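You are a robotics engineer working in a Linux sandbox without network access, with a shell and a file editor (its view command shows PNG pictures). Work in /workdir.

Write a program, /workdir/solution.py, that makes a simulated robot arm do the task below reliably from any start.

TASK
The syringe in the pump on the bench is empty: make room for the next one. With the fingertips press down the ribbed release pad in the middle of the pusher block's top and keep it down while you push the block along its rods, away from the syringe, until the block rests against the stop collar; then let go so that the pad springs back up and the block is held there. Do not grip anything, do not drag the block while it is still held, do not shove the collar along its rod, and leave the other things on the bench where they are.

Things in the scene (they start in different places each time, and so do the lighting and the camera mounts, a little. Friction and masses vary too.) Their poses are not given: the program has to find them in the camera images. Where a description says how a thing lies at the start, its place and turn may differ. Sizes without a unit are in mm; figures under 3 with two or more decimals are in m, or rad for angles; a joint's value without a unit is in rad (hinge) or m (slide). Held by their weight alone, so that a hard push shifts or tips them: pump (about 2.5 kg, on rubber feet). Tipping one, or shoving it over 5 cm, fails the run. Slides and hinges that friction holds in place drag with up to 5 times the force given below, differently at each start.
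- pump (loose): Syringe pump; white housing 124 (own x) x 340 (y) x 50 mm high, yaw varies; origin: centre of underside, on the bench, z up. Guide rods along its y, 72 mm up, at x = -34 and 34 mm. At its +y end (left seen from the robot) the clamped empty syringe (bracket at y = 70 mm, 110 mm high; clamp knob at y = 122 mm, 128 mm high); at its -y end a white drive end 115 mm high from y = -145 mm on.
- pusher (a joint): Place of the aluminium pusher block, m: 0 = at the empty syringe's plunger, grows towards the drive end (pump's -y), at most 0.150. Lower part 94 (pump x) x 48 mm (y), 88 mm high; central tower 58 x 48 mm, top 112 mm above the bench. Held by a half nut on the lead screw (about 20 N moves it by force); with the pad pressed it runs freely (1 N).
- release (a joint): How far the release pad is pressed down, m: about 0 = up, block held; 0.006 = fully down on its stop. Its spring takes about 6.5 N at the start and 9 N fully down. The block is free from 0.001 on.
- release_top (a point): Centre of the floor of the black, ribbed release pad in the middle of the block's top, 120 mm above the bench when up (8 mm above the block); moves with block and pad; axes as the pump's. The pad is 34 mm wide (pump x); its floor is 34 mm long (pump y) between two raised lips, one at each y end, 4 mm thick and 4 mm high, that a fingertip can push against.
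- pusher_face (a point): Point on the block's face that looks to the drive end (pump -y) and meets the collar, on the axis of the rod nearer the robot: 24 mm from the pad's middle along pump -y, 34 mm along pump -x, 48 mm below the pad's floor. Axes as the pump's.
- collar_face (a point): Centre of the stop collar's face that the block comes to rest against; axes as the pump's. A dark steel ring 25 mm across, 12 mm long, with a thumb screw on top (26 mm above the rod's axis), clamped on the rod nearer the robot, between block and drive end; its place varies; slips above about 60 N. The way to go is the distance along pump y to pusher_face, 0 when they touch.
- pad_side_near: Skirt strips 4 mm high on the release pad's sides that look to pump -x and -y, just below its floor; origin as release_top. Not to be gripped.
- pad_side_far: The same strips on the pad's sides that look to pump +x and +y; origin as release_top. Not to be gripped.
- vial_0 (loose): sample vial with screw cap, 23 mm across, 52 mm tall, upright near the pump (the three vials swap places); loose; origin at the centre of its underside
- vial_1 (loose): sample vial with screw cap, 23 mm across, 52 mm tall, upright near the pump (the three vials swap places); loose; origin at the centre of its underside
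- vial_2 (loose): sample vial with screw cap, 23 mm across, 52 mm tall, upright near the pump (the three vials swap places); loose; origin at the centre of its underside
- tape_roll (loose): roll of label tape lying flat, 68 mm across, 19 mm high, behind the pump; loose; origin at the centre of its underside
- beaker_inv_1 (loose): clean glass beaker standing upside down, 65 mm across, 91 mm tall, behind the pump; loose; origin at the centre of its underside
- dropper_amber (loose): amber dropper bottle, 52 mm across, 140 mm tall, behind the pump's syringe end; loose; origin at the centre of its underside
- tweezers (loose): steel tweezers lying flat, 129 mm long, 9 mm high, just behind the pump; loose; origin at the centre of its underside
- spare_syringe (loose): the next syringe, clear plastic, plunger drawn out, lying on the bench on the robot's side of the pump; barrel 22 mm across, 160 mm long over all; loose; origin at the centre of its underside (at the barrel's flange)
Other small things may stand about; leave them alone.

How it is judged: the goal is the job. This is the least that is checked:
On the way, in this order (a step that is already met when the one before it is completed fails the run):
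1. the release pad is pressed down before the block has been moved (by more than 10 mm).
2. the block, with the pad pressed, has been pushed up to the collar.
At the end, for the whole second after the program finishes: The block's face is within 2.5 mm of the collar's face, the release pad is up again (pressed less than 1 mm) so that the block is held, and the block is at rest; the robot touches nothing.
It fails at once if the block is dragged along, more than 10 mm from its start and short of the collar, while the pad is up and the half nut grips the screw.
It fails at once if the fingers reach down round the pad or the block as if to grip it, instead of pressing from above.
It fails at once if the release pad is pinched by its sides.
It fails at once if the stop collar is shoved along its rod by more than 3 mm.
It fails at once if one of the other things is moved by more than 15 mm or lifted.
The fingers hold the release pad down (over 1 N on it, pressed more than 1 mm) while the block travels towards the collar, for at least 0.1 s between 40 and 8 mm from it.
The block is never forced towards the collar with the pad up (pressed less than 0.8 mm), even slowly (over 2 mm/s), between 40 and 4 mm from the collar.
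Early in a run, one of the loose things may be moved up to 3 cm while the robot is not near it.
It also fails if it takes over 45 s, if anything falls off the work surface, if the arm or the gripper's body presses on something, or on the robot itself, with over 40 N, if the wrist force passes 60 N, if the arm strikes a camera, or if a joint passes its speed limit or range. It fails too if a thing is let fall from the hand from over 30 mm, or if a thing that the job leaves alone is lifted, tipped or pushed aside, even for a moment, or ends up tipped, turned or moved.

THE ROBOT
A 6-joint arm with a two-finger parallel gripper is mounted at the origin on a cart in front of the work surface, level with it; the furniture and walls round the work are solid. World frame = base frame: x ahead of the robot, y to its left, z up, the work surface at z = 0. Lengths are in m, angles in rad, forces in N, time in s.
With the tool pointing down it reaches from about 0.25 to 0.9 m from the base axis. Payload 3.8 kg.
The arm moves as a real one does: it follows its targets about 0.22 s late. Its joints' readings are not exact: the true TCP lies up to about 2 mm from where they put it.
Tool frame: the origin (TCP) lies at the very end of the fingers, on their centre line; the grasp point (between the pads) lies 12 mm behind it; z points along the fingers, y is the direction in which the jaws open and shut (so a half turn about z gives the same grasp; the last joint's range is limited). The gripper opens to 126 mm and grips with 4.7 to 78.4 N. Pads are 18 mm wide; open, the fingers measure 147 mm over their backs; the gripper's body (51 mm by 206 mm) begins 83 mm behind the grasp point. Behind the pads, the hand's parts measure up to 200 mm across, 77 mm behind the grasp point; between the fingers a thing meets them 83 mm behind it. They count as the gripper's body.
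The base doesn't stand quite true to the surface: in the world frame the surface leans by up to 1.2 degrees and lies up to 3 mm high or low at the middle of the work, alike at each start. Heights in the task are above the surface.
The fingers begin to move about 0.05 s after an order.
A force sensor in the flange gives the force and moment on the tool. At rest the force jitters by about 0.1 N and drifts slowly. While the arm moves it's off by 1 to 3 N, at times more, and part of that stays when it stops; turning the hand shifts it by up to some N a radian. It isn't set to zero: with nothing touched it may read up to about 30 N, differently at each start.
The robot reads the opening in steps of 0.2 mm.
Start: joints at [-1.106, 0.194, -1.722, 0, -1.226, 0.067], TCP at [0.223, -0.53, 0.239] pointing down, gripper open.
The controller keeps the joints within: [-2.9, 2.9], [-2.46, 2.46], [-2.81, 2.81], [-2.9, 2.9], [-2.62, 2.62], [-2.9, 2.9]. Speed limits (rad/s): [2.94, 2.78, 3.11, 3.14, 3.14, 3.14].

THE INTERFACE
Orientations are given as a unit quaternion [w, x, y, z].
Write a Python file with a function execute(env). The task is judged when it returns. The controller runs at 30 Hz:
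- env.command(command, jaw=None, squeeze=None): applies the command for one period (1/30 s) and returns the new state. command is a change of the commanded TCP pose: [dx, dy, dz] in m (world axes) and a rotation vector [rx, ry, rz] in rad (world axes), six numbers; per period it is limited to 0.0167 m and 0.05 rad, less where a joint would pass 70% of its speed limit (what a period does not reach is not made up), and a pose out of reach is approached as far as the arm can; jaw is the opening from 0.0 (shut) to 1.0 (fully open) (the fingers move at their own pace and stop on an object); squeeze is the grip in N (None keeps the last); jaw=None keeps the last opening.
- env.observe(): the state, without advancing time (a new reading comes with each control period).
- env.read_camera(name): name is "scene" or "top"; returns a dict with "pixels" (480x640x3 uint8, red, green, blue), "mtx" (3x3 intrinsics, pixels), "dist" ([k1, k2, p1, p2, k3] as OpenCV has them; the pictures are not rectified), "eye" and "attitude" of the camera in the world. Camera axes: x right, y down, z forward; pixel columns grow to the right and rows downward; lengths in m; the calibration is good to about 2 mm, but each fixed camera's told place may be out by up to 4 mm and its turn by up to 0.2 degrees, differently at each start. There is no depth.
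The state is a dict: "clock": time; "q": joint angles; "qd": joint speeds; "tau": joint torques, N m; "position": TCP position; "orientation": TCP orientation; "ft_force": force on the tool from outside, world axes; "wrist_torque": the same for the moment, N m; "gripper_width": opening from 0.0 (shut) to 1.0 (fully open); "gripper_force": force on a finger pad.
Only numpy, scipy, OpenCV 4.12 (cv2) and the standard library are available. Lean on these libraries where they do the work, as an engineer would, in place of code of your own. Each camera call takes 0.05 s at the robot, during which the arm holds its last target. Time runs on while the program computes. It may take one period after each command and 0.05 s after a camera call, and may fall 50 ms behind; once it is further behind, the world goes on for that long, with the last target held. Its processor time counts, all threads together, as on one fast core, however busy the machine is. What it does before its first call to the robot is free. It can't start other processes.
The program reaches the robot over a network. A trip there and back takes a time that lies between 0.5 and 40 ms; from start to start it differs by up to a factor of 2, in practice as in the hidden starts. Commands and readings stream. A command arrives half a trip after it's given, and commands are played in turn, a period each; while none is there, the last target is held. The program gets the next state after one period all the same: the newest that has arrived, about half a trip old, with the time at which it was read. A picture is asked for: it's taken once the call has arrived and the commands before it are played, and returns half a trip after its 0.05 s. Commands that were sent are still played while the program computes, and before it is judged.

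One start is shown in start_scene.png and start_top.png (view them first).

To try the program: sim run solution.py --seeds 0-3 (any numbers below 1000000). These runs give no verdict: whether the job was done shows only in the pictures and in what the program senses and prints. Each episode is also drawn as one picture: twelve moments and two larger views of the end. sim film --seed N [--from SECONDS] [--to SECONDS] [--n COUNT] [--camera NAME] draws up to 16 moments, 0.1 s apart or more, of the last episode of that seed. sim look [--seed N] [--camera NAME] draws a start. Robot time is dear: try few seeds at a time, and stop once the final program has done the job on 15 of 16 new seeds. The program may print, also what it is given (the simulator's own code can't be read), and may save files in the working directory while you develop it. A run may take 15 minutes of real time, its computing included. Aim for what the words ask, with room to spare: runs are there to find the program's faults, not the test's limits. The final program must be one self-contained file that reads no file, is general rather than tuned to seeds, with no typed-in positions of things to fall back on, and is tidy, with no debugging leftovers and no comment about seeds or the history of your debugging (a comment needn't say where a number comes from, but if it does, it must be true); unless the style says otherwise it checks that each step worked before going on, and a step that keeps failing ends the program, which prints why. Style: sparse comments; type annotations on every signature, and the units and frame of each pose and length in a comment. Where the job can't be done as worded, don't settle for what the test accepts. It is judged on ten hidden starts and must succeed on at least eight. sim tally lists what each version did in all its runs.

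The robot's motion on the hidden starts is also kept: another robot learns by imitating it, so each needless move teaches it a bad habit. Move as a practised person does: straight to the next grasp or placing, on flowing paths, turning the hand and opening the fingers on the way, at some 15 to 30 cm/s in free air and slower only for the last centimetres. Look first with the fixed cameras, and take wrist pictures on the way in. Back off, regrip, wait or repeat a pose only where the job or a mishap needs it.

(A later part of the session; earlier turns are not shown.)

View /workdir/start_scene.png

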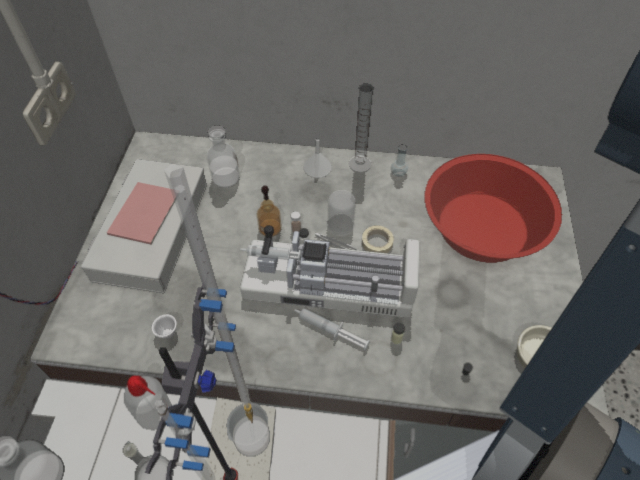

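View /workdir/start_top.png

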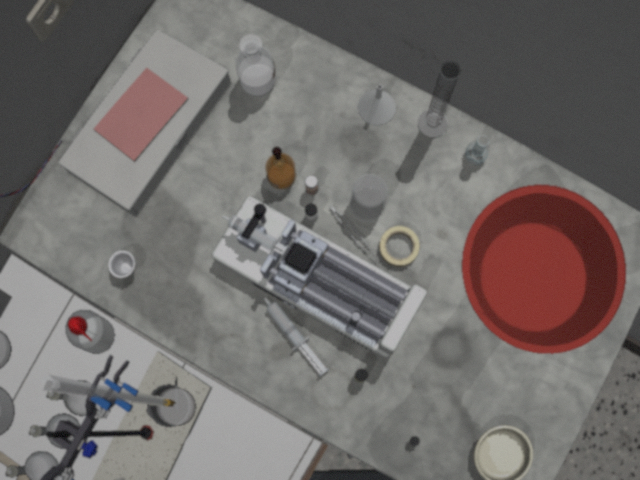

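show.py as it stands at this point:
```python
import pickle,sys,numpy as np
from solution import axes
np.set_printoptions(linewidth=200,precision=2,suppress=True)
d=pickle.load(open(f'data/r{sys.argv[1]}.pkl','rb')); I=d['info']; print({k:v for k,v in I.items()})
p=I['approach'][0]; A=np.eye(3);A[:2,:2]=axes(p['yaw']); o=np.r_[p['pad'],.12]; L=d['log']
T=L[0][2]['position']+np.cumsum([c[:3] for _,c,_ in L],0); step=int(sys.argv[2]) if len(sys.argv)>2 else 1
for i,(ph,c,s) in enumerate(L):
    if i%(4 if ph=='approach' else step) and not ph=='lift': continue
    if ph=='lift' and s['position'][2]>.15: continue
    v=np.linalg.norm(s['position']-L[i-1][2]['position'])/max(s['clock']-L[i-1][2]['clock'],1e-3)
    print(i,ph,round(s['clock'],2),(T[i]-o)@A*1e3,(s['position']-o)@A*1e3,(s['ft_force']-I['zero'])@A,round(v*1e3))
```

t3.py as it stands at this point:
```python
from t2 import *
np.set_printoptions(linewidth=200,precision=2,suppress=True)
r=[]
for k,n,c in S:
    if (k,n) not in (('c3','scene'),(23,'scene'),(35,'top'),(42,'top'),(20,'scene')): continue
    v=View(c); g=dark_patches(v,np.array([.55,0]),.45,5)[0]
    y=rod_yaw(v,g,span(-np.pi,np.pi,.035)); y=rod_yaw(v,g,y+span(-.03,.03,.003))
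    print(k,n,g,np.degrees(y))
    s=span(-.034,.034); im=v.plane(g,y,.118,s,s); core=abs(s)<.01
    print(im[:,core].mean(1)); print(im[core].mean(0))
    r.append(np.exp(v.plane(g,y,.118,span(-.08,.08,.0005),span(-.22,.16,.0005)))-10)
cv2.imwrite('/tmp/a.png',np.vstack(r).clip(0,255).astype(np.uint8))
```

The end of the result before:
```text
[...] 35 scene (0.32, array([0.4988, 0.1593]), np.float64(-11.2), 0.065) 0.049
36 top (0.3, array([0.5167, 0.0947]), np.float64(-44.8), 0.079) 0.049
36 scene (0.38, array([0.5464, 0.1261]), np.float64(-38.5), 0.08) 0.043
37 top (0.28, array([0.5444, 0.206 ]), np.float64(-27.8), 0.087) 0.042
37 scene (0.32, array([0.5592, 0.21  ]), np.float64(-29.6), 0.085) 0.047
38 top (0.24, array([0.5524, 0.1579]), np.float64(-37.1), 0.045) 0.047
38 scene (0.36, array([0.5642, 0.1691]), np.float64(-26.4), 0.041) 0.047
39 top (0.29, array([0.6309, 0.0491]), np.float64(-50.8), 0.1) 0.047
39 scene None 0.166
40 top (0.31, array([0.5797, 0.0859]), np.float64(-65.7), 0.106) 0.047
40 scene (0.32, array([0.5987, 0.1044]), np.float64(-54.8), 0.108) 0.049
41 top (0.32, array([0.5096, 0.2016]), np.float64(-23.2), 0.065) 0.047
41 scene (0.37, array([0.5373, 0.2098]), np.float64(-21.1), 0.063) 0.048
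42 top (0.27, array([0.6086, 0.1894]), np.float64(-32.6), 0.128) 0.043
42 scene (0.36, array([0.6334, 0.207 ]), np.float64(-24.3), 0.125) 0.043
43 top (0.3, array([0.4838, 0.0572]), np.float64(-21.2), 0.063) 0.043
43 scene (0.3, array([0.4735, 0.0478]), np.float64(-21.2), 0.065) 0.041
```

```bash
cd /workdir; cat solution.py wrap.py > logged.py; sim run logged.py --seeds 0-1 | tee /tmp/o; for k in $(grep KEY /tmp/o | awk '{print $2}'); do python3 show.py $k 2; done
```

```bash
cd /workdir; sed -i "s/if (k,n) not in (.*): continue/if (k,n)!=(39,'scene'): continue/" t3.py; python3 t3.py
```

```text
seed 0: ran (9.87 s)
  peaks (forces smoothed over 0.04 s; joint_speed as a share of its limit): {'wrist_N': 10.16, 'joint_speed': 0.22}
  printed:
    The block rests against the collar (felt and seen).
    KEY 299640
seed 1: ran (9.96 s)
  peaks (forces smoothed over 0.04 s; joint_speed as a share of its limit): {'wrist_N': 11.36, 'joint_speed': 0.24}
  printed:
    The block rests against the collar (felt and seen).
    KEY 301918
seed 0 drawn, picture: /workdir/pics/film_7_0.png
seed 1 drawn, picture: /workdir/pics/film_7_1.png
2 run
{'find_pump': [{'pad': array([0.57, 0.18]), 'yaw': -1.0400926535897848, 'way': 0.10099999999999995, 'scene_offset': array([ 0., -0.])}], 'follow_pump': [{'pad': array([0.57, 0.18]), 'yaw': -1.0400926535897848, 'way': 0.10099999999999995, 'scene_offset': array([ 0., -0.])}], 'approach': [{'pad': array([0.57, 0.18]), 'yaw': -1.0400926535897848, 'way': 0.10099999999999995, 'scene_offset': array([ 0., -0.])}], 'press': [np.float64(0.12062522896710187)], 'zero': array([ -2.3 ,   2.03, -10.8 ]), 'push': [None], 'lift': [None], 'follow_block': [{'pad': array([0.48, 0.13]), 'yaw': -1.0400926535897848, 'way': np.float64(0.0010237248756302525), 'scene_offset': array([ 0., -0.])}]}
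0 approach 0.2 [ 435.43 -655.92  117.4 ] [ 435.79 -656.48  117.4 ] [-0.85  6.91 -0.06] 702184
4 approach 0.33 [ 430.26 -648.15  117.4 ] [ 435.8  -656.48  117.4 ] [-0.96  7.19  0.04] 0
8 approach 0.47 [ 419.2  -631.49  117.4 ] [ 435.05 -655.21  117.34] [-0.27  5.98 -0.11] 33
12 approach 0.6 [ 402.24 -605.94  117.39] [ 427.28 -645.17  117.16] [-1.27  5.71  0.07] 131
16 approach 0.73 [ 381.59 -574.83  117.34] [ 415.24 -625.79  117.81] [-0.48  5.46 -0.28] 200
20 approach 0.87 [ 360.95 -543.73  117.24] [ 398.24 -599.26  118.52] [-0.35  5.85 -0.54] 252
24 approach 1.0 [ 340.3  -512.62  117.06] [ 378.76 -569.6   118.71] [-1.17  6.75 -0.79] 272
28 approach 1.13 [ 319.65 -481.52  116.77] [ 358.49 -538.97  118.7 ] [-1.68  7.25 -0.33] 277
32 approach 1.27 [ 299.   -450.42  116.35] [ 338.   -508.1   118.53] [-1.92  5.76 -0.01] 278
36 approach 1.4 [ 278.36 -419.32  115.78] [ 317.48 -477.18  118.22] [-3.19  6.59 -0.53] 278
40 approach 1.53 [ 257.72 -388.22  115.01] [ 297.02 -446.22  117.77] [-3.04  4.63 -0.48] 279
44 approach 1.67 [ 237.08 -357.13  114.01] [ 276.49 -415.29  117.16] [-1.2   4.96  0.2 ] 278
48 approach 1.8 [ 216.44 -326.05  112.72] [ 255.77 -384.48  116.35] [-2.74  3.73 -0.31] 279
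52 approach 1.93 [ 195.81 -294.97  111.1 ] [ 235.31 -353.53  115.32] [-1.52  4.83  0.7 ] 279
56 approach 2.07 [ 175.19 -263.91  109.06] [ 214.79 -322.62  114.73] [-1.03  2.88 -0.6 ] 277
60 approach 2.2 [ 154.59 -232.88  106.52] [ 192.77 -293.27  113.43] [-2.49  1.02  0.52] 274
64 approach 2.33 [ 134.02 -201.89  103.36] [ 171.17 -263.97  110.1 ] [-3.01  3.09  0.02] 276
68 approach 2.47 [ 113.49 -170.96   99.41] [ 151.09 -232.98  107.84] [-1.87  1.71  0.25] 277
72 approach 2.6 [  93.03 -140.14   94.44] [ 130.82 -202.2   104.82] [-0.59 -0.01 -0.19] 278
76 approach 2.73 [  72.68 -109.49   88.07] [ 110.54 -171.5   100.96] [-1.19  1.77 -1.54] 278
80 approach 2.96 [ 52.57 -79.19  79.69] [  76.61 -120.07   91.91] [-1.21  0.56  0.73] 276
84 approach 3.09 [ 34.35 -51.75  69.18] [ 61.81 -98.11  86.3 ] [-1.65  0.43  0.5 ] 174
88 approach 3.23 [ 19.75 -29.76  56.92] [ 49.02 -75.01  79.77] [ 1.12 -0.95  1.13] 224
92 approach 3.36 [  9.17 -13.82  43.09] [ 33.9  -50.95  69.56] [ 0.82 -0.96 -0.27] 223
96 approach 3.49 [ 2.97 -4.48 28.91] [ 20.17 -30.83  57.07] [-0.94  0.38 -0.33] 193
100 approach 3.62 [ 0.54 -0.81 17.18] [ 10.23 -15.65  43.14] [ 0.06 -0.62 -0.94] 159
104 approach 3.76 [ 0.03 -0.05 10.44] [ 4.55 -6.71 29.04] [0.1  0.27 0.41] 116
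108 approach 3.89 [-0.   0.   8.2] [ 2.13 -2.84 18.39] [ 0.01  0.1  -0.54] 68
110 press 3.96 [-0.   0.   7.5] [ 1.71 -1.54 15.28] [-0.41 -0.3  -0.03] 46
112 press 4.03 [-0.   0.   6.5] [ 1.53 -0.52 13.33] [-0.74 -0.14  0.15] 30
114 press 4.09 [-0.   0.   5.5] [ 1.44  0.27 12.08] [-0.33 -0.14  0.18] 20
116 press 4.16 [-0.   0.   4.5] [ 1.41  0.94 11.16] [ 0.5  -0.48  0.2 ] 16
118 press 4.22 [-0.   0.   3.5] [ 1.38  1.5  10.31] [ 0.33 -0.07  0.34] 15
120 press 4.29 [-0.   0.   2.5] [1.37 1.99 9.45] [-0.09 -0.22  0.02] 15
122 press 4.36 [-0.   0.   1.5] [1.37 2.43 8.59] [-0.03 -0.37 -0.52] 14
124 press 4.42 [-0.   0.   0.5] [1.32 2.51 7.49] [-0.22 -0.36 -0.07] 20
126 press 4.49 [-0.   0.  -0.5] [1.17 1.84 5.9 ] [-0.18  0.01  0.  ] 28
128 press 4.56 [-0.   0.  -1.5] [1.01 1.05 4.26] [-0.23  0.33 -0.  ] 27
130 press 4.62 [-0.   0.  -2.5] [0.9  0.53 2.82] [ 0.23 -0.49  0.19] 22
132 press 4.69 [-0.   0.  -3.5] [0.85 0.29 1.61] [ 0.02 -0.67  0.36] 17
134 press 4.76 [-0.   0.  -4.5] [0.85 0.28 0.63] [ 0.26 -0.76  3.38] 14
136 press 4.83 [-0.   0.  -4.7] [ 0.86  0.31 -0.12] [ 0.04 -1.71  6.02] 11
138 press 4.89 [-0.    0.   -4.92] [ 0.87  0.38 -0.91] [ 0.14 -1.55  6.48] 12
140 press 4.96 [-0.    0.   -5.14] [ 0.88  0.39 -1.67] [ 0.05 -1.62  6.75] 11
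142 press 5.03 [-0.    0.   -5.38] [ 0.88  0.4  -2.25] [ 0.2  -1.83  6.88] 8
144 push 5.09 [ 1.53  0.   -3.89] [ 0.88  0.42 -2.65] [ 0.29 -1.74  7.16] 5
146 push 5.16 [ 4.6  -0.49 -0.73] [ 0.89  0.47 -2.94] [ 0.29 -2.3   7.14] 4
148 push 5.22 [ 4.6  -1.99 -0.73] [ 0.89  0.5  -3.05] [ 0.34 -1.74  7.71] 2
150 push 5.29 [ 4.61 -4.16 -0.76] [ 0.89  0.48 -3.29] [ 0.59 -0.8   7.94] 4
152 push 5.36 [ 4.61 -6.99 -0.73] [ 0.88  0.37 -3.81] [0.79 1.44 8.45] 9
154 push 5.42 [  4.63 -10.49  -0.55] [ 0.77 -0.54 -4.42] [3.73 1.33 8.08] 18
156 push 5.49 [  4.7  -14.66  -0.29] [ 0.67 -2.05 -4.48] [6.13 1.63 8.51] 24
158 push 5.56 [  4.79 -19.49  -0.13] [ 0.78 -4.38 -4.25] [3.36 1.93 8.43] 38
160 push 5.62 [  4.84 -24.83  -0.08] [ 0.85 -7.44 -3.96] [1.43 1.63 7.71] 49
162 push 5.69 [  4.88 -30.16  -0.08] [  0.89 -11.12  -3.7 ] [1.4  1.81 8.17] 58
164 push 5.76 [  4.92 -35.49  -0.08] [  0.93 -15.42  -3.51] [0.73 1.81 7.75] 67
166 push 5.83 [  4.96 -40.83  -0.08] [  0.96 -20.21  -3.37] [0.2  1.7  7.54] 73
168 push 5.89 [  5.01 -46.16  -0.09] [  0.99 -25.29  -3.27] [0.08 1.37 7.95] 77
170 push 5.96 [  5.04 -51.49  -0.12] [  1.03 -30.5   -3.19] [-1.07  2.06  7.63] 79
172 push 6.03 [  5.06 -56.83  -0.17] [  1.07 -35.78  -3.12] [-2.47  1.89  7.81] 79
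174 push 6.09 [  5.06 -62.16  -0.22] [  1.1  -41.09  -3.08] [-2.7   2.27  6.89] 80
176 push 6.16 [  5.05 -67.49  -0.27] [  1.14 -46.41  -3.05] [-3.34  1.45  7.58] 80
178 push 6.22 [  5.02 -72.83  -0.32] [  1.17 -51.76  -3.04] [-2.68  0.7   7.28] 80
180 push 6.29 [  4.99 -78.16  -0.37] [  1.19 -57.1   -3.03] [-3.45  0.86  7.7 ] 80
182 push 6.36 [  4.94 -83.04  -0.42] [  1.21 -62.44  -3.04] [-3.65  1.6   7.33] 80
184 push 6.42 [  4.87 -87.23  -0.46] [  1.23 -67.78  -3.04] [-4.37  0.85  6.82] 80
186 push 6.49 [  4.79 -90.72  -0.51] [  1.24 -73.04  -3.04] [-4.34  1.01  6.81] 78
188 push 6.56 [  4.7  -93.54  -0.56] [  1.24 -78.01  -3.03] [-3.58  0.03  6.96] 73
190 push 6.62 [  4.6  -95.69  -0.62] [  1.24 -82.51  -3.02] [-3.9   0.98  7.56] 65
192 push 6.69 [  4.49 -97.11  -0.67] [  1.23 -86.42  -3.  ] [-3.08  2.32  7.51] 56
194 push 6.76 [  4.38 -97.83  -0.73] [  1.22 -89.69  -2.99] [-3.01  0.97  7.5 ] 47
196 push 6.83 [  4.26 -98.5   -0.79] [  1.19 -92.29  -2.99] [-2.1   1.47  7.32] 36
198 push 6.89 [  4.14 -99.17  -0.84] [  1.17 -94.21  -3.  ] [-1.62  1.28  8.03] 26
200 push 6.96 [  4.03 -99.83  -0.89] [  1.14 -95.56  -3.02] [-1.15  1.01  7.56] 18
202 push 7.03 [   3.91 -100.5    -0.94] [  1.11 -96.55  -3.05] [-0.11  1.28  7.11] 14
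204 push 7.09 [   3.8  -101.17   -0.98] [  1.07 -97.36  -3.09] [0.09 1.16 7.39] 12
206 push 7.16 [   3.71 -101.83   -1.02] [  1.03 -98.09  -3.13] [1.06 1.67 8.03] 11
208 push 7.22 [   3.62 -102.5    -1.05] [  0.99 -98.77  -3.16] [2.05 1.65 7.53] 10
210 push 7.29 [   3.55 -103.17   -1.07] [  1.   -99.05  -3.11] [1.81 3.84 7.01] 2
212 push 7.36 [   3.47 -103.83   -1.13] [  1.02 -99.11  -2.94] [2.1  5.54 7.06] 3
213 lift 7.39 [   3.47 -103.83   -0.46] [  1.02 -99.13  -2.83] [1.88 6.17 7.44] 3
214 lift 7.42 [   3.47 -103.83    0.54] [  1.01 -99.16  -2.73] [1.79 6.85 6.81] 3
215 lift 7.46 [   3.47 -103.83    1.54] [  1.01 -99.22  -2.63] [1.74 7.46 7.04] 3
216 lift 7.49 [   3.47 -103.83    2.54] [  0.97 -99.46  -2.56] [1.44 7.28 7.04] 8
217 lift 7.53 [   3.47 -103.83    3.54] [  0.93 -99.68  -2.44] [1.31 7.47 6.73] 8
218 lift 7.56 [   3.47 -103.83    4.54] [  0.91 -99.8   -2.23] [1.07 6.88 6.79] 7
219 lift 7.59 [   3.47 -103.83    5.54] [  0.92 -99.79  -1.9 ] [0.87 6.78 6.33] 10
220 lift 7.62 [   3.47 -103.83    7.2 ] [  0.93 -99.73  -1.49] [0.18 4.58 5.72] 13
221 lift 7.66 [   3.47 -103.83    9.54] [  0.95 -99.64  -1.01] [-0.29  2.17  6.02] 14
222 lift 7.69 [   3.47 -103.83   12.54] [  0.96 -99.61  -0.5 ] [-0.76  1.5   5.67] 15
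223 lift 7.72 [   3.47 -103.83   16.2 ] [  0.95 -99.68   0.15] [-0.68  3.33  5.17] 20
224 lift 7.76 [   3.47 -103.83   20.54] [  0.91 -99.92   0.79] [0.04 3.86 2.56] 21
225 lift 7.79 [   3.47 -103.83   25.54] [   0.66 -101.16    1.48] [-0.37  1.   -0.63] 43
226 lift 7.83 [   3.47 -103.83   31.2 ] [   0.44 -102.92    2.57] [-0.28  0.2  -0.76] 62
227 lift 7.86 [   3.47 -103.83   37.54] [   0.42 -104.53    4.06] [0.27 0.55 0.13] 66
228 lift 7.89 [   3.47 -103.83   44.54] [   0.51 -106.11    6.05] [-0.23  0.63 -0.46] 76
229 lift 7.92 [   3.47 -103.83   52.2 ] [   0.69 -107.49    8.75] [-0.94 -0.26 -0.76] 91
230 lift 7.96 [   3.47 -103.83   60.54] [   1.   -108.26   12.44] [-0.43 -1.05 -1.26] 114
231 lift 7.99 [   3.47 -103.83   68.22] [   1.42 -108.38   17.15] [-0.03 -2.01 -1.4 ] 141
232 lift 8.03 [   3.47 -103.83   75.2 ] [   1.91 -107.92   22.79] [-0.21 -0.47 -1.85] 170
233 lift 8.06 [   3.47 -103.83   81.47] [   2.37 -107.16   29.06] [-0.19  0.15 -1.29] 190
{'find_pump': [{'pad': array([0.49, 0.17]), 'yaw': -0.29309265358978165, 'way': 0.08349999999999994, 'scene_offset': array([-0.,  0.])}], 'follow_pump': [{'pad': array([0.49, 0.17]), 'yaw': -0.29309265358978165, 'way': 0.08349999999999994, 'scene_offset': array([-0.,  0.])}], 'approach': [{'pad': array([0.49, 0.17]), 'yaw': -0.29309265358978165, 'way': 0.08349999999999994, 'scene_offset': array([-0.,  0.])}], 'press': [np.float64(0.11995625611535403)], 'zero': array([-0.61,  0.05, -3.74]), 'push': [None], 'lift': [None], 'follow_block': [{'pad': array([0.46, 0.09]), 'yaw': -0.29309265358978165, 'way': np.float64(-0.0008036904343450002), 'scene_offset': array([-0.,  0.])}]}
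0 approach 0.17 [ -48.67 -747.73  117.4 ] [ -48.71 -748.39  117.4 ] [ 3.29 -5.71  0.81] 657958
4 approach 0.31 [ -48.06 -738.41  117.4 ] [ -48.71 -748.39  117.41] [ 3.21 -5.45  0.92] 0
8 approach 0.44 [ -46.76 -718.45  117.4 ] [ -48.75 -746.48  117.3 ] [ 2.94 -6.69  0.89] 40
12 approach 0.57 [ -44.77 -687.85  117.38] [ -48.67 -733.01  117.13] [ 3.67 -5.41  1.89] 131
16 approach 0.71 [ -42.35 -650.6   117.33] [ -46.41 -709.7   117.88] [ 3.08 -6.15 -0.52] 205
20 approach 0.84 [ -39.92 -613.34  117.21] [ -43.9  -678.06  118.52] [ 3.07 -5.91  1.68] 253
24 approach 0.97 [ -37.5  -576.09  117.  ] [ -41.44 -642.52  118.69] [ 4.61 -5.31  0.72] 273
28 approach 1.11 [ -35.07 -538.84  116.66] [ -38.99 -605.83  118.67] [ 2.49 -4.8   0.37] 277
32 approach 1.24 [ -32.65 -501.59  116.18] [ -36.42 -568.92  118.46] [ 3.52 -4.69  0.53] 277
36 approach 1.38 [ -30.22 -464.34  115.5 ] [ -33.5  -532.1   118.07] [ 4.41 -3.05  1.67] 277
40 approach 1.51 [ -27.8  -427.09  114.6 ] [ -30.35 -495.27  117.52] [ 3.58 -3.46  1.28] 278
44 approach 1.64 [ -25.38 -389.86  113.41] [ -27.2  -458.32  116.77] [ 1.94 -1.41  0.36] 278
48 approach 1.77 [ -22.95 -352.63  111.89] [ -24.3 -421.2  115.8] [ 2.42 -2.33  0.85] 280
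52 approach 1.91 [ -20.53 -315.43  109.95] [ -21.93 -383.97  114.53] [ 3.98 -1.15  2.31] 280
56 approach 2.04 [ -18.11 -278.26  107.5 ] [ -20.29 -346.75  112.93] [ 2.15 -1.41  1.48] 279
60 approach 2.17 [ -15.69 -241.13  104.42] [ -19.36 -309.77  111.91] [4.34 1.14 0.54] 277
64 approach 2.31 [ -13.28 -204.08  100.53] [ -18.56 -273.08  109.79] [ 3.6  -0.34  2.47] 275
68 approach 2.44 [ -10.88 -167.15   95.58] [ -18.58 -236.96  104.57] [ 1.1  -1.44  1.03] 274
72 approach 2.58 [  -8.49 -130.45   89.21] [ -15.8  -200.31  100.81] [1.04 1.07 0.52] 278
76 approach 2.79 [ -6.13 -94.17  80.77] [ -11.69 -141.34   92.09] [0.48 0.61 2.4 ] 274
80 approach 2.92 [ -3.99 -61.32  70.1 ] [ -10.64 -114.66   86.45] [-0.27 -0.96  1.46] 180
84 approach 3.06 [ -2.28 -35.06  57.6 ] [ -8.68 -88.54  79.85] [-0.04 -1.5   0.67] 219
88 approach 3.19 [ -1.05 -16.15  43.47] [ -6.47 -60.48  69.95] [ 0.78 -0.31  0.03] 220
92 approach 3.33 [-0.34 -5.19 29.06] [ -5.06 -36.56  57.38] [-0.6   0.44  0.73] 191
96 approach 3.46 [-0.06 -0.93 17.25] [ -3.25 -18.79  43.26] [-0.27 -0.23  1.88] 160
100 approach 3.59 [-0.   -0.06 10.46] [-1.28 -8.1  28.95] [-0.08  0.25 -0.2 ] 119
104 approach 3.73 [-0.    0.    8.21] [-0.23 -3.46 18.28] [0.17 0.5  0.  ] 68
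106 press 3.79 [0.  0.  7.5] [ 0.43 -2.12 15.28] [-0.09  0.34  0.59] 45
108 press 3.86 [0.  0.  6.5] [ 1.05 -1.16 13.4 ] [-0.49 -0.04  0.68] 29
110 press 3.92 [0.  0.  5.5] [ 1.57 -0.45 12.21] [-0.43 -0.4   1.04] 21
112 press 3.99 [0.  0.  4.5] [ 2.03  0.13 11.3 ] [-0.78 -0.43  1.28] 17
114 press 4.06 [0.  0.  3.5] [ 2.42  0.61 10.46] [-0.28  0.07  1.12] 15
116 press 4.12 [0.  0.  2.5] [2.76 1.02 9.61] [-0.21 -0.28  1.06] 15
118 press 4.19 [0.  0.  1.5] [2.55 0.94 8.29] [-0.27 -0.5   1.19] 23
120 press 4.26 [0.  0.  0.5] [1.9  0.46 6.63] [ 0.03 -0.73  1.17] 28
122 press 4.33 [ 0.   0.  -0.5] [ 1.3  -0.    5.02] [-0.43 -0.21  1.08] 26
124 press 4.39 [ 0.   0.  -1.5] [ 0.95 -0.27  3.65] [-0.72 -0.32  1.28] 20
126 press 4.46 [ 0.   0.  -2.5] [ 0.8  -0.37  2.47] [-0.38 -0.6   1.21] 17
128 press 4.53 [ 0.   0.  -3.5] [ 0.74 -0.4   1.41] [ 0.28 -0.07  0.97] 16
130 press 4.59 [ 0.   0.  -4.5] [ 0.73 -0.41  0.4 ] [-0.24 -0.59  2.92] 15
132 press 4.66 [ 0.   0.  -5.1] [ 0.77 -0.39 -0.44] [-0.58 -1.53  6.97] 12
134 press 4.72 [ 0.    0.   -5.31] [ 0.78 -0.38 -1.25] [-0.92 -1.78  7.63] 13
136 press 4.79 [ 0.   0.  -5.5] [ 0.78 -0.38 -2.09] [-0.92 -1.76  8.15] 12
138 press 4.86 [ 0.    0.   -5.69] [ 0.78 -0.39 -2.74] [-0.48 -1.72  8.53] 9
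140 press 4.92 [ 0.    0.   -5.88] [ 0.79 -0.38 -3.2 ] [-0.66 -2.16  8.55] 6
142 push 4.99 [ 2.3  -1.91 -3.18] [ 0.8  -0.38 -3.51] [-0.6  -2.76  8.83] 4
144 push 5.06 [ 3.45 -3.78 -1.81] [ 0.8  -0.38 -3.69] [-0.6  -2.48  9.22] 2
146 push 5.12 [ 3.44 -5.61 -1.82] [ 0.79 -0.39 -3.82] [-0.19 -2.29  9.31] 2
148 push 5.19 [ 3.43 -8.11 -1.85] [ 0.76 -0.41 -4.05] [ 0.4  -1.41  9.63] 4
150 push 5.26 [  3.44 -11.28  -1.81] [ 0.87 -0.64 -4.44] [-2.05  5.28  9.17] 9
152 push 5.33 [  3.4  -15.11  -1.66] [ 0.88 -1.94 -4.78] [-2.34  4.3   9.66] 23
154 push 5.39 [  3.36 -19.61  -1.49] [ 0.89 -4.09 -4.79] [-2.63  4.1   8.63] 35
156 push 5.46 [  3.3  -24.78  -1.39] [ 0.91 -6.94 -4.64] [-2.6   4.11  8.84] 45
158 push 5.53 [  3.25 -30.11  -1.36] [  0.91 -10.43  -4.44] [-2.37  4.49  9.19] 55
160 push 5.59 [  3.19 -35.44  -1.36] [  0.92 -14.52  -4.27] [-3.11  4.82  8.38] 64
162 push 5.66 [  3.11 -40.78  -1.35] [  0.92 -19.14  -4.14] [-2.97  4.43  8.55] 71
164 push 5.72 [  3.03 -46.11  -1.35] [  0.92 -24.11  -4.05] [-3.16  4.44  8.46] 76
166 push 5.79 [  2.93 -51.44  -1.36] [  0.92 -29.26  -3.97] [-2.96  4.27  8.27] 78
168 push 5.86 [  2.83 -56.78  -1.39] [  0.92 -34.51  -3.91] [-2.72  3.94  8.59] 79
170 push 5.92 [  2.72 -62.11  -1.42] [  0.92 -39.8   -3.86] [-3.67  4.73  7.93] 80
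172 push 5.99 [  2.6  -67.07  -1.45] [  0.91 -45.12  -3.82] [-3.76  3.32  8.78] 80
174 push 6.06 [  2.48 -71.34  -1.49] [  0.9  -50.43  -3.79] [-1.87  3.98  9.15] 80
176 push 6.12 [  2.34 -74.92  -1.53] [  0.89 -55.64  -3.77] [-2.36  4.56  8.38] 78
178 push 6.19 [  2.21 -77.84  -1.58] [  0.88 -60.57  -3.74] [-2.36  4.64  8.41] 72
180 push 6.26 [  2.07 -80.12  -1.63] [  0.87 -65.04  -3.71] [-2.06  4.58  9.06] 65
182 push 6.33 [  1.93 -81.71  -1.68] [  0.86 -68.95  -3.69] [-1.89  3.92  8.18] 56
184 push 6.39 [  1.78 -82.55  -1.74] [  0.85 -72.24  -3.67] [-1.7   4.06  8.93] 47
186 push 6.46 [  1.64 -83.22  -1.79] [  0.83 -74.89  -3.66] [-0.89  3.93  8.42] 37
188 push 6.53 [  1.49 -83.89  -1.85] [  0.81 -76.87  -3.66] [0.28 3.63 8.72] 27
190 push 6.59 [  1.36 -84.55  -1.91] [  0.8  -78.29  -3.66] [0.22 4.13 8.55] 20
192 push 6.66 [  1.22 -85.22  -1.96] [  0.79 -79.34  -3.67] [0.37 4.04 8.7 ] 15
194 push 6.72 [  1.09 -85.89  -2.01] [  0.77 -80.17  -3.68] [0.86 3.77 9.18] 12
196 push 6.79 [  0.96 -86.55  -2.06] [  0.75 -80.9   -3.69] [1.31 4.17 8.63] 11
198 push 6.86 [  0.85 -87.22  -2.11] [  0.73 -81.57  -3.71] [1.56 4.82 8.74] 10
200 push 6.92 [  0.74 -87.89  -2.16] [  0.71 -82.22  -3.71] [1.83 4.46 8.67] 10
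202 push 6.99 [  0.64 -88.55  -2.21] [  0.7  -82.85  -3.72] [2.57 4.44 8.81] 9
204 push 7.06 [  0.55 -89.22  -2.25] [  0.69 -83.48  -3.72] [2.96 4.18 8.65] 9
206 push 7.12 [  0.47 -89.89  -2.3 ] [  0.67 -84.11  -3.73] [2.84 4.18 9.26] 9
208 push 7.19 [  0.4  -90.55  -2.35] [  0.66 -84.74  -3.74] [2.75 3.96 8.82] 10
210 push 7.26 [  0.35 -91.22  -2.39] [  0.72 -85.26  -3.73] [1.59 8.2  8.78] 6
212 push 7.33 [  0.28 -91.89  -2.43] [  0.64 -85.79  -3.73] [1.22 7.72 9.03] 8
214 push 7.39 [  0.24 -92.55  -2.48] [  0.51 -86.41  -3.75] [1.31 7.45 8.87] 10
216 push 7.46 [  0.23 -93.22  -2.52] [  0.37 -87.08  -3.79] [1.18 7.78 9.22] 10
217 lift 7.49 [  0.23 -93.22  -1.85] [  0.31 -87.43  -3.81] [0.95 7.93 9.  ] 11
218 lift 7.53 [  0.23 -93.22  -0.85] [  0.25 -87.78  -3.84] [0.58 7.96 8.85] 11
219 lift 7.56 [  0.23 -93.22   0.15] [  0.19 -88.13  -3.86] [0.77 7.84 8.93] 11
220 lift 7.59 [  0.23 -93.22   1.15] [  0.16 -88.45  -3.85] [0.46 8.   8.72] 10
221 lift 7.62 [  0.23 -93.22   2.15] [  0.16 -88.7   -3.77] [-0.15  8.4   8.5 ] 8
222 lift 7.66 [  0.23 -93.22   3.15] [  0.22 -88.87  -3.58] [-1.53  7.45  8.97] 8
223 lift 7.69 [  0.23 -93.22   4.15] [  0.3  -88.97  -3.3 ] [-2.91  7.32  8.28] 9
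224 lift 7.72 [  0.23 -93.22   5.81] [  0.41 -89.02  -2.93] [-4.13  6.14  8.47] 12
225 lift 7.76 [  0.23 -93.22   8.15] [  0.54 -89.04  -2.5 ] [-5.23  3.74  8.67] 13
226 lift 7.79 [  0.23 -93.22  11.15] [  0.54 -89.12  -1.95] [-4.4   5.32  8.24] 17
227 lift 7.83 [  0.23 -93.22  14.81] [  0.49 -89.22  -1.33] [-2.81  6.94  8.06] 19
228 lift 7.86 [  0.23 -93.22  19.15] [  0.41 -89.32  -0.59] [-0.44  6.75  6.88] 23
229 lift 7.89 [  0.23 -93.22  24.15] [  0.19 -89.54   0.3 ] [2.74 5.29 6.31] 28
230 lift 7.92 [  0.23 -93.22  29.81] [ -0.6  -90.16   1.28] [2.06 0.68 3.17] 42
231 lift 7.96 [  0.23 -93.22  36.15] [ -2.41 -91.45   2.45] [0.33 0.28 0.44] 75
232 lift 7.99 [  0.23 -93.22  43.15] [ -4.04 -92.76   4.3 ] [-0.75 -0.18  0.95] 84
233 lift 8.03 [  0.23 -93.22  50.81] [ -4.88 -93.7    7.13] [-1.32  0.43 -0.12] 93
234 lift 8.06 [  0.23 -93.22  59.15] [ -4.96 -94.22  11.08] [-2.06  0.79 -0.43] 120
235 lift 8.09 [  0.23 -93.22  66.89] [ -4.44 -94.4   16.14] [-0.82 -0.34 -0.06] 152
236 lift 8.12 [  0.23 -93.22  73.93] [ -3.54 -94.31  22.05] [ 0.63 -0.09  0.11] 180
237 lift 8.16 [  0.23 -93.22  80.28] [ -2.61 -94.07  28.48] [ 1.11 -0.16  0.  ] 195
```

```text
39 scene [0.65 0.06] -43.12038274324578
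[4.79 4.85 4.94 5.04 5.13 5.19 5.21 5.22 5.21 5.2  5.16 5.08 4.95 4.79 4.64 4.52 4.39 4.27 4.18 4.12 4.11 4.12 4.13 4.14 4.15 4.16 4.15 4.15 4.15 4.15 4.15 4.15 4.15 4.16 4.17 4.17 4.16 4.15 4.15
 4.15 4.15 4.16 4.16 4.16 4.15 4.15 4.14 4.14 4.14 4.14 4.14 4.15 4.17 4.22 4.32 4.48 4.67 4.86 5.02 5.12 5.15 5.13 5.09 5.03 4.98 4.93 4.88 4.84 4.81]
[4.72 4.68 4.66 4.64 4.63 4.6  4.6  4.66 4.76 4.88 4.97 4.99 4.88 4.65 4.39 4.2  4.12 4.13 4.15 4.15 4.15 4.14 4.14 4.16 4.16 4.15 4.15 4.15 4.14 4.15 4.16 4.17 4.16 4.15 4.14 4.14 4.15 4.15 4.16
 4.17 4.17 4.16 4.15 4.15 4.16 4.17 4.18 4.18 4.17 4.16 4.16 4.15 4.13 4.13 4.15 4.23 4.35 4.49 4.62 4.7  4.75 4.76 4.78 4.81 4.84 4.86 4.84 4.81 4.78]
```

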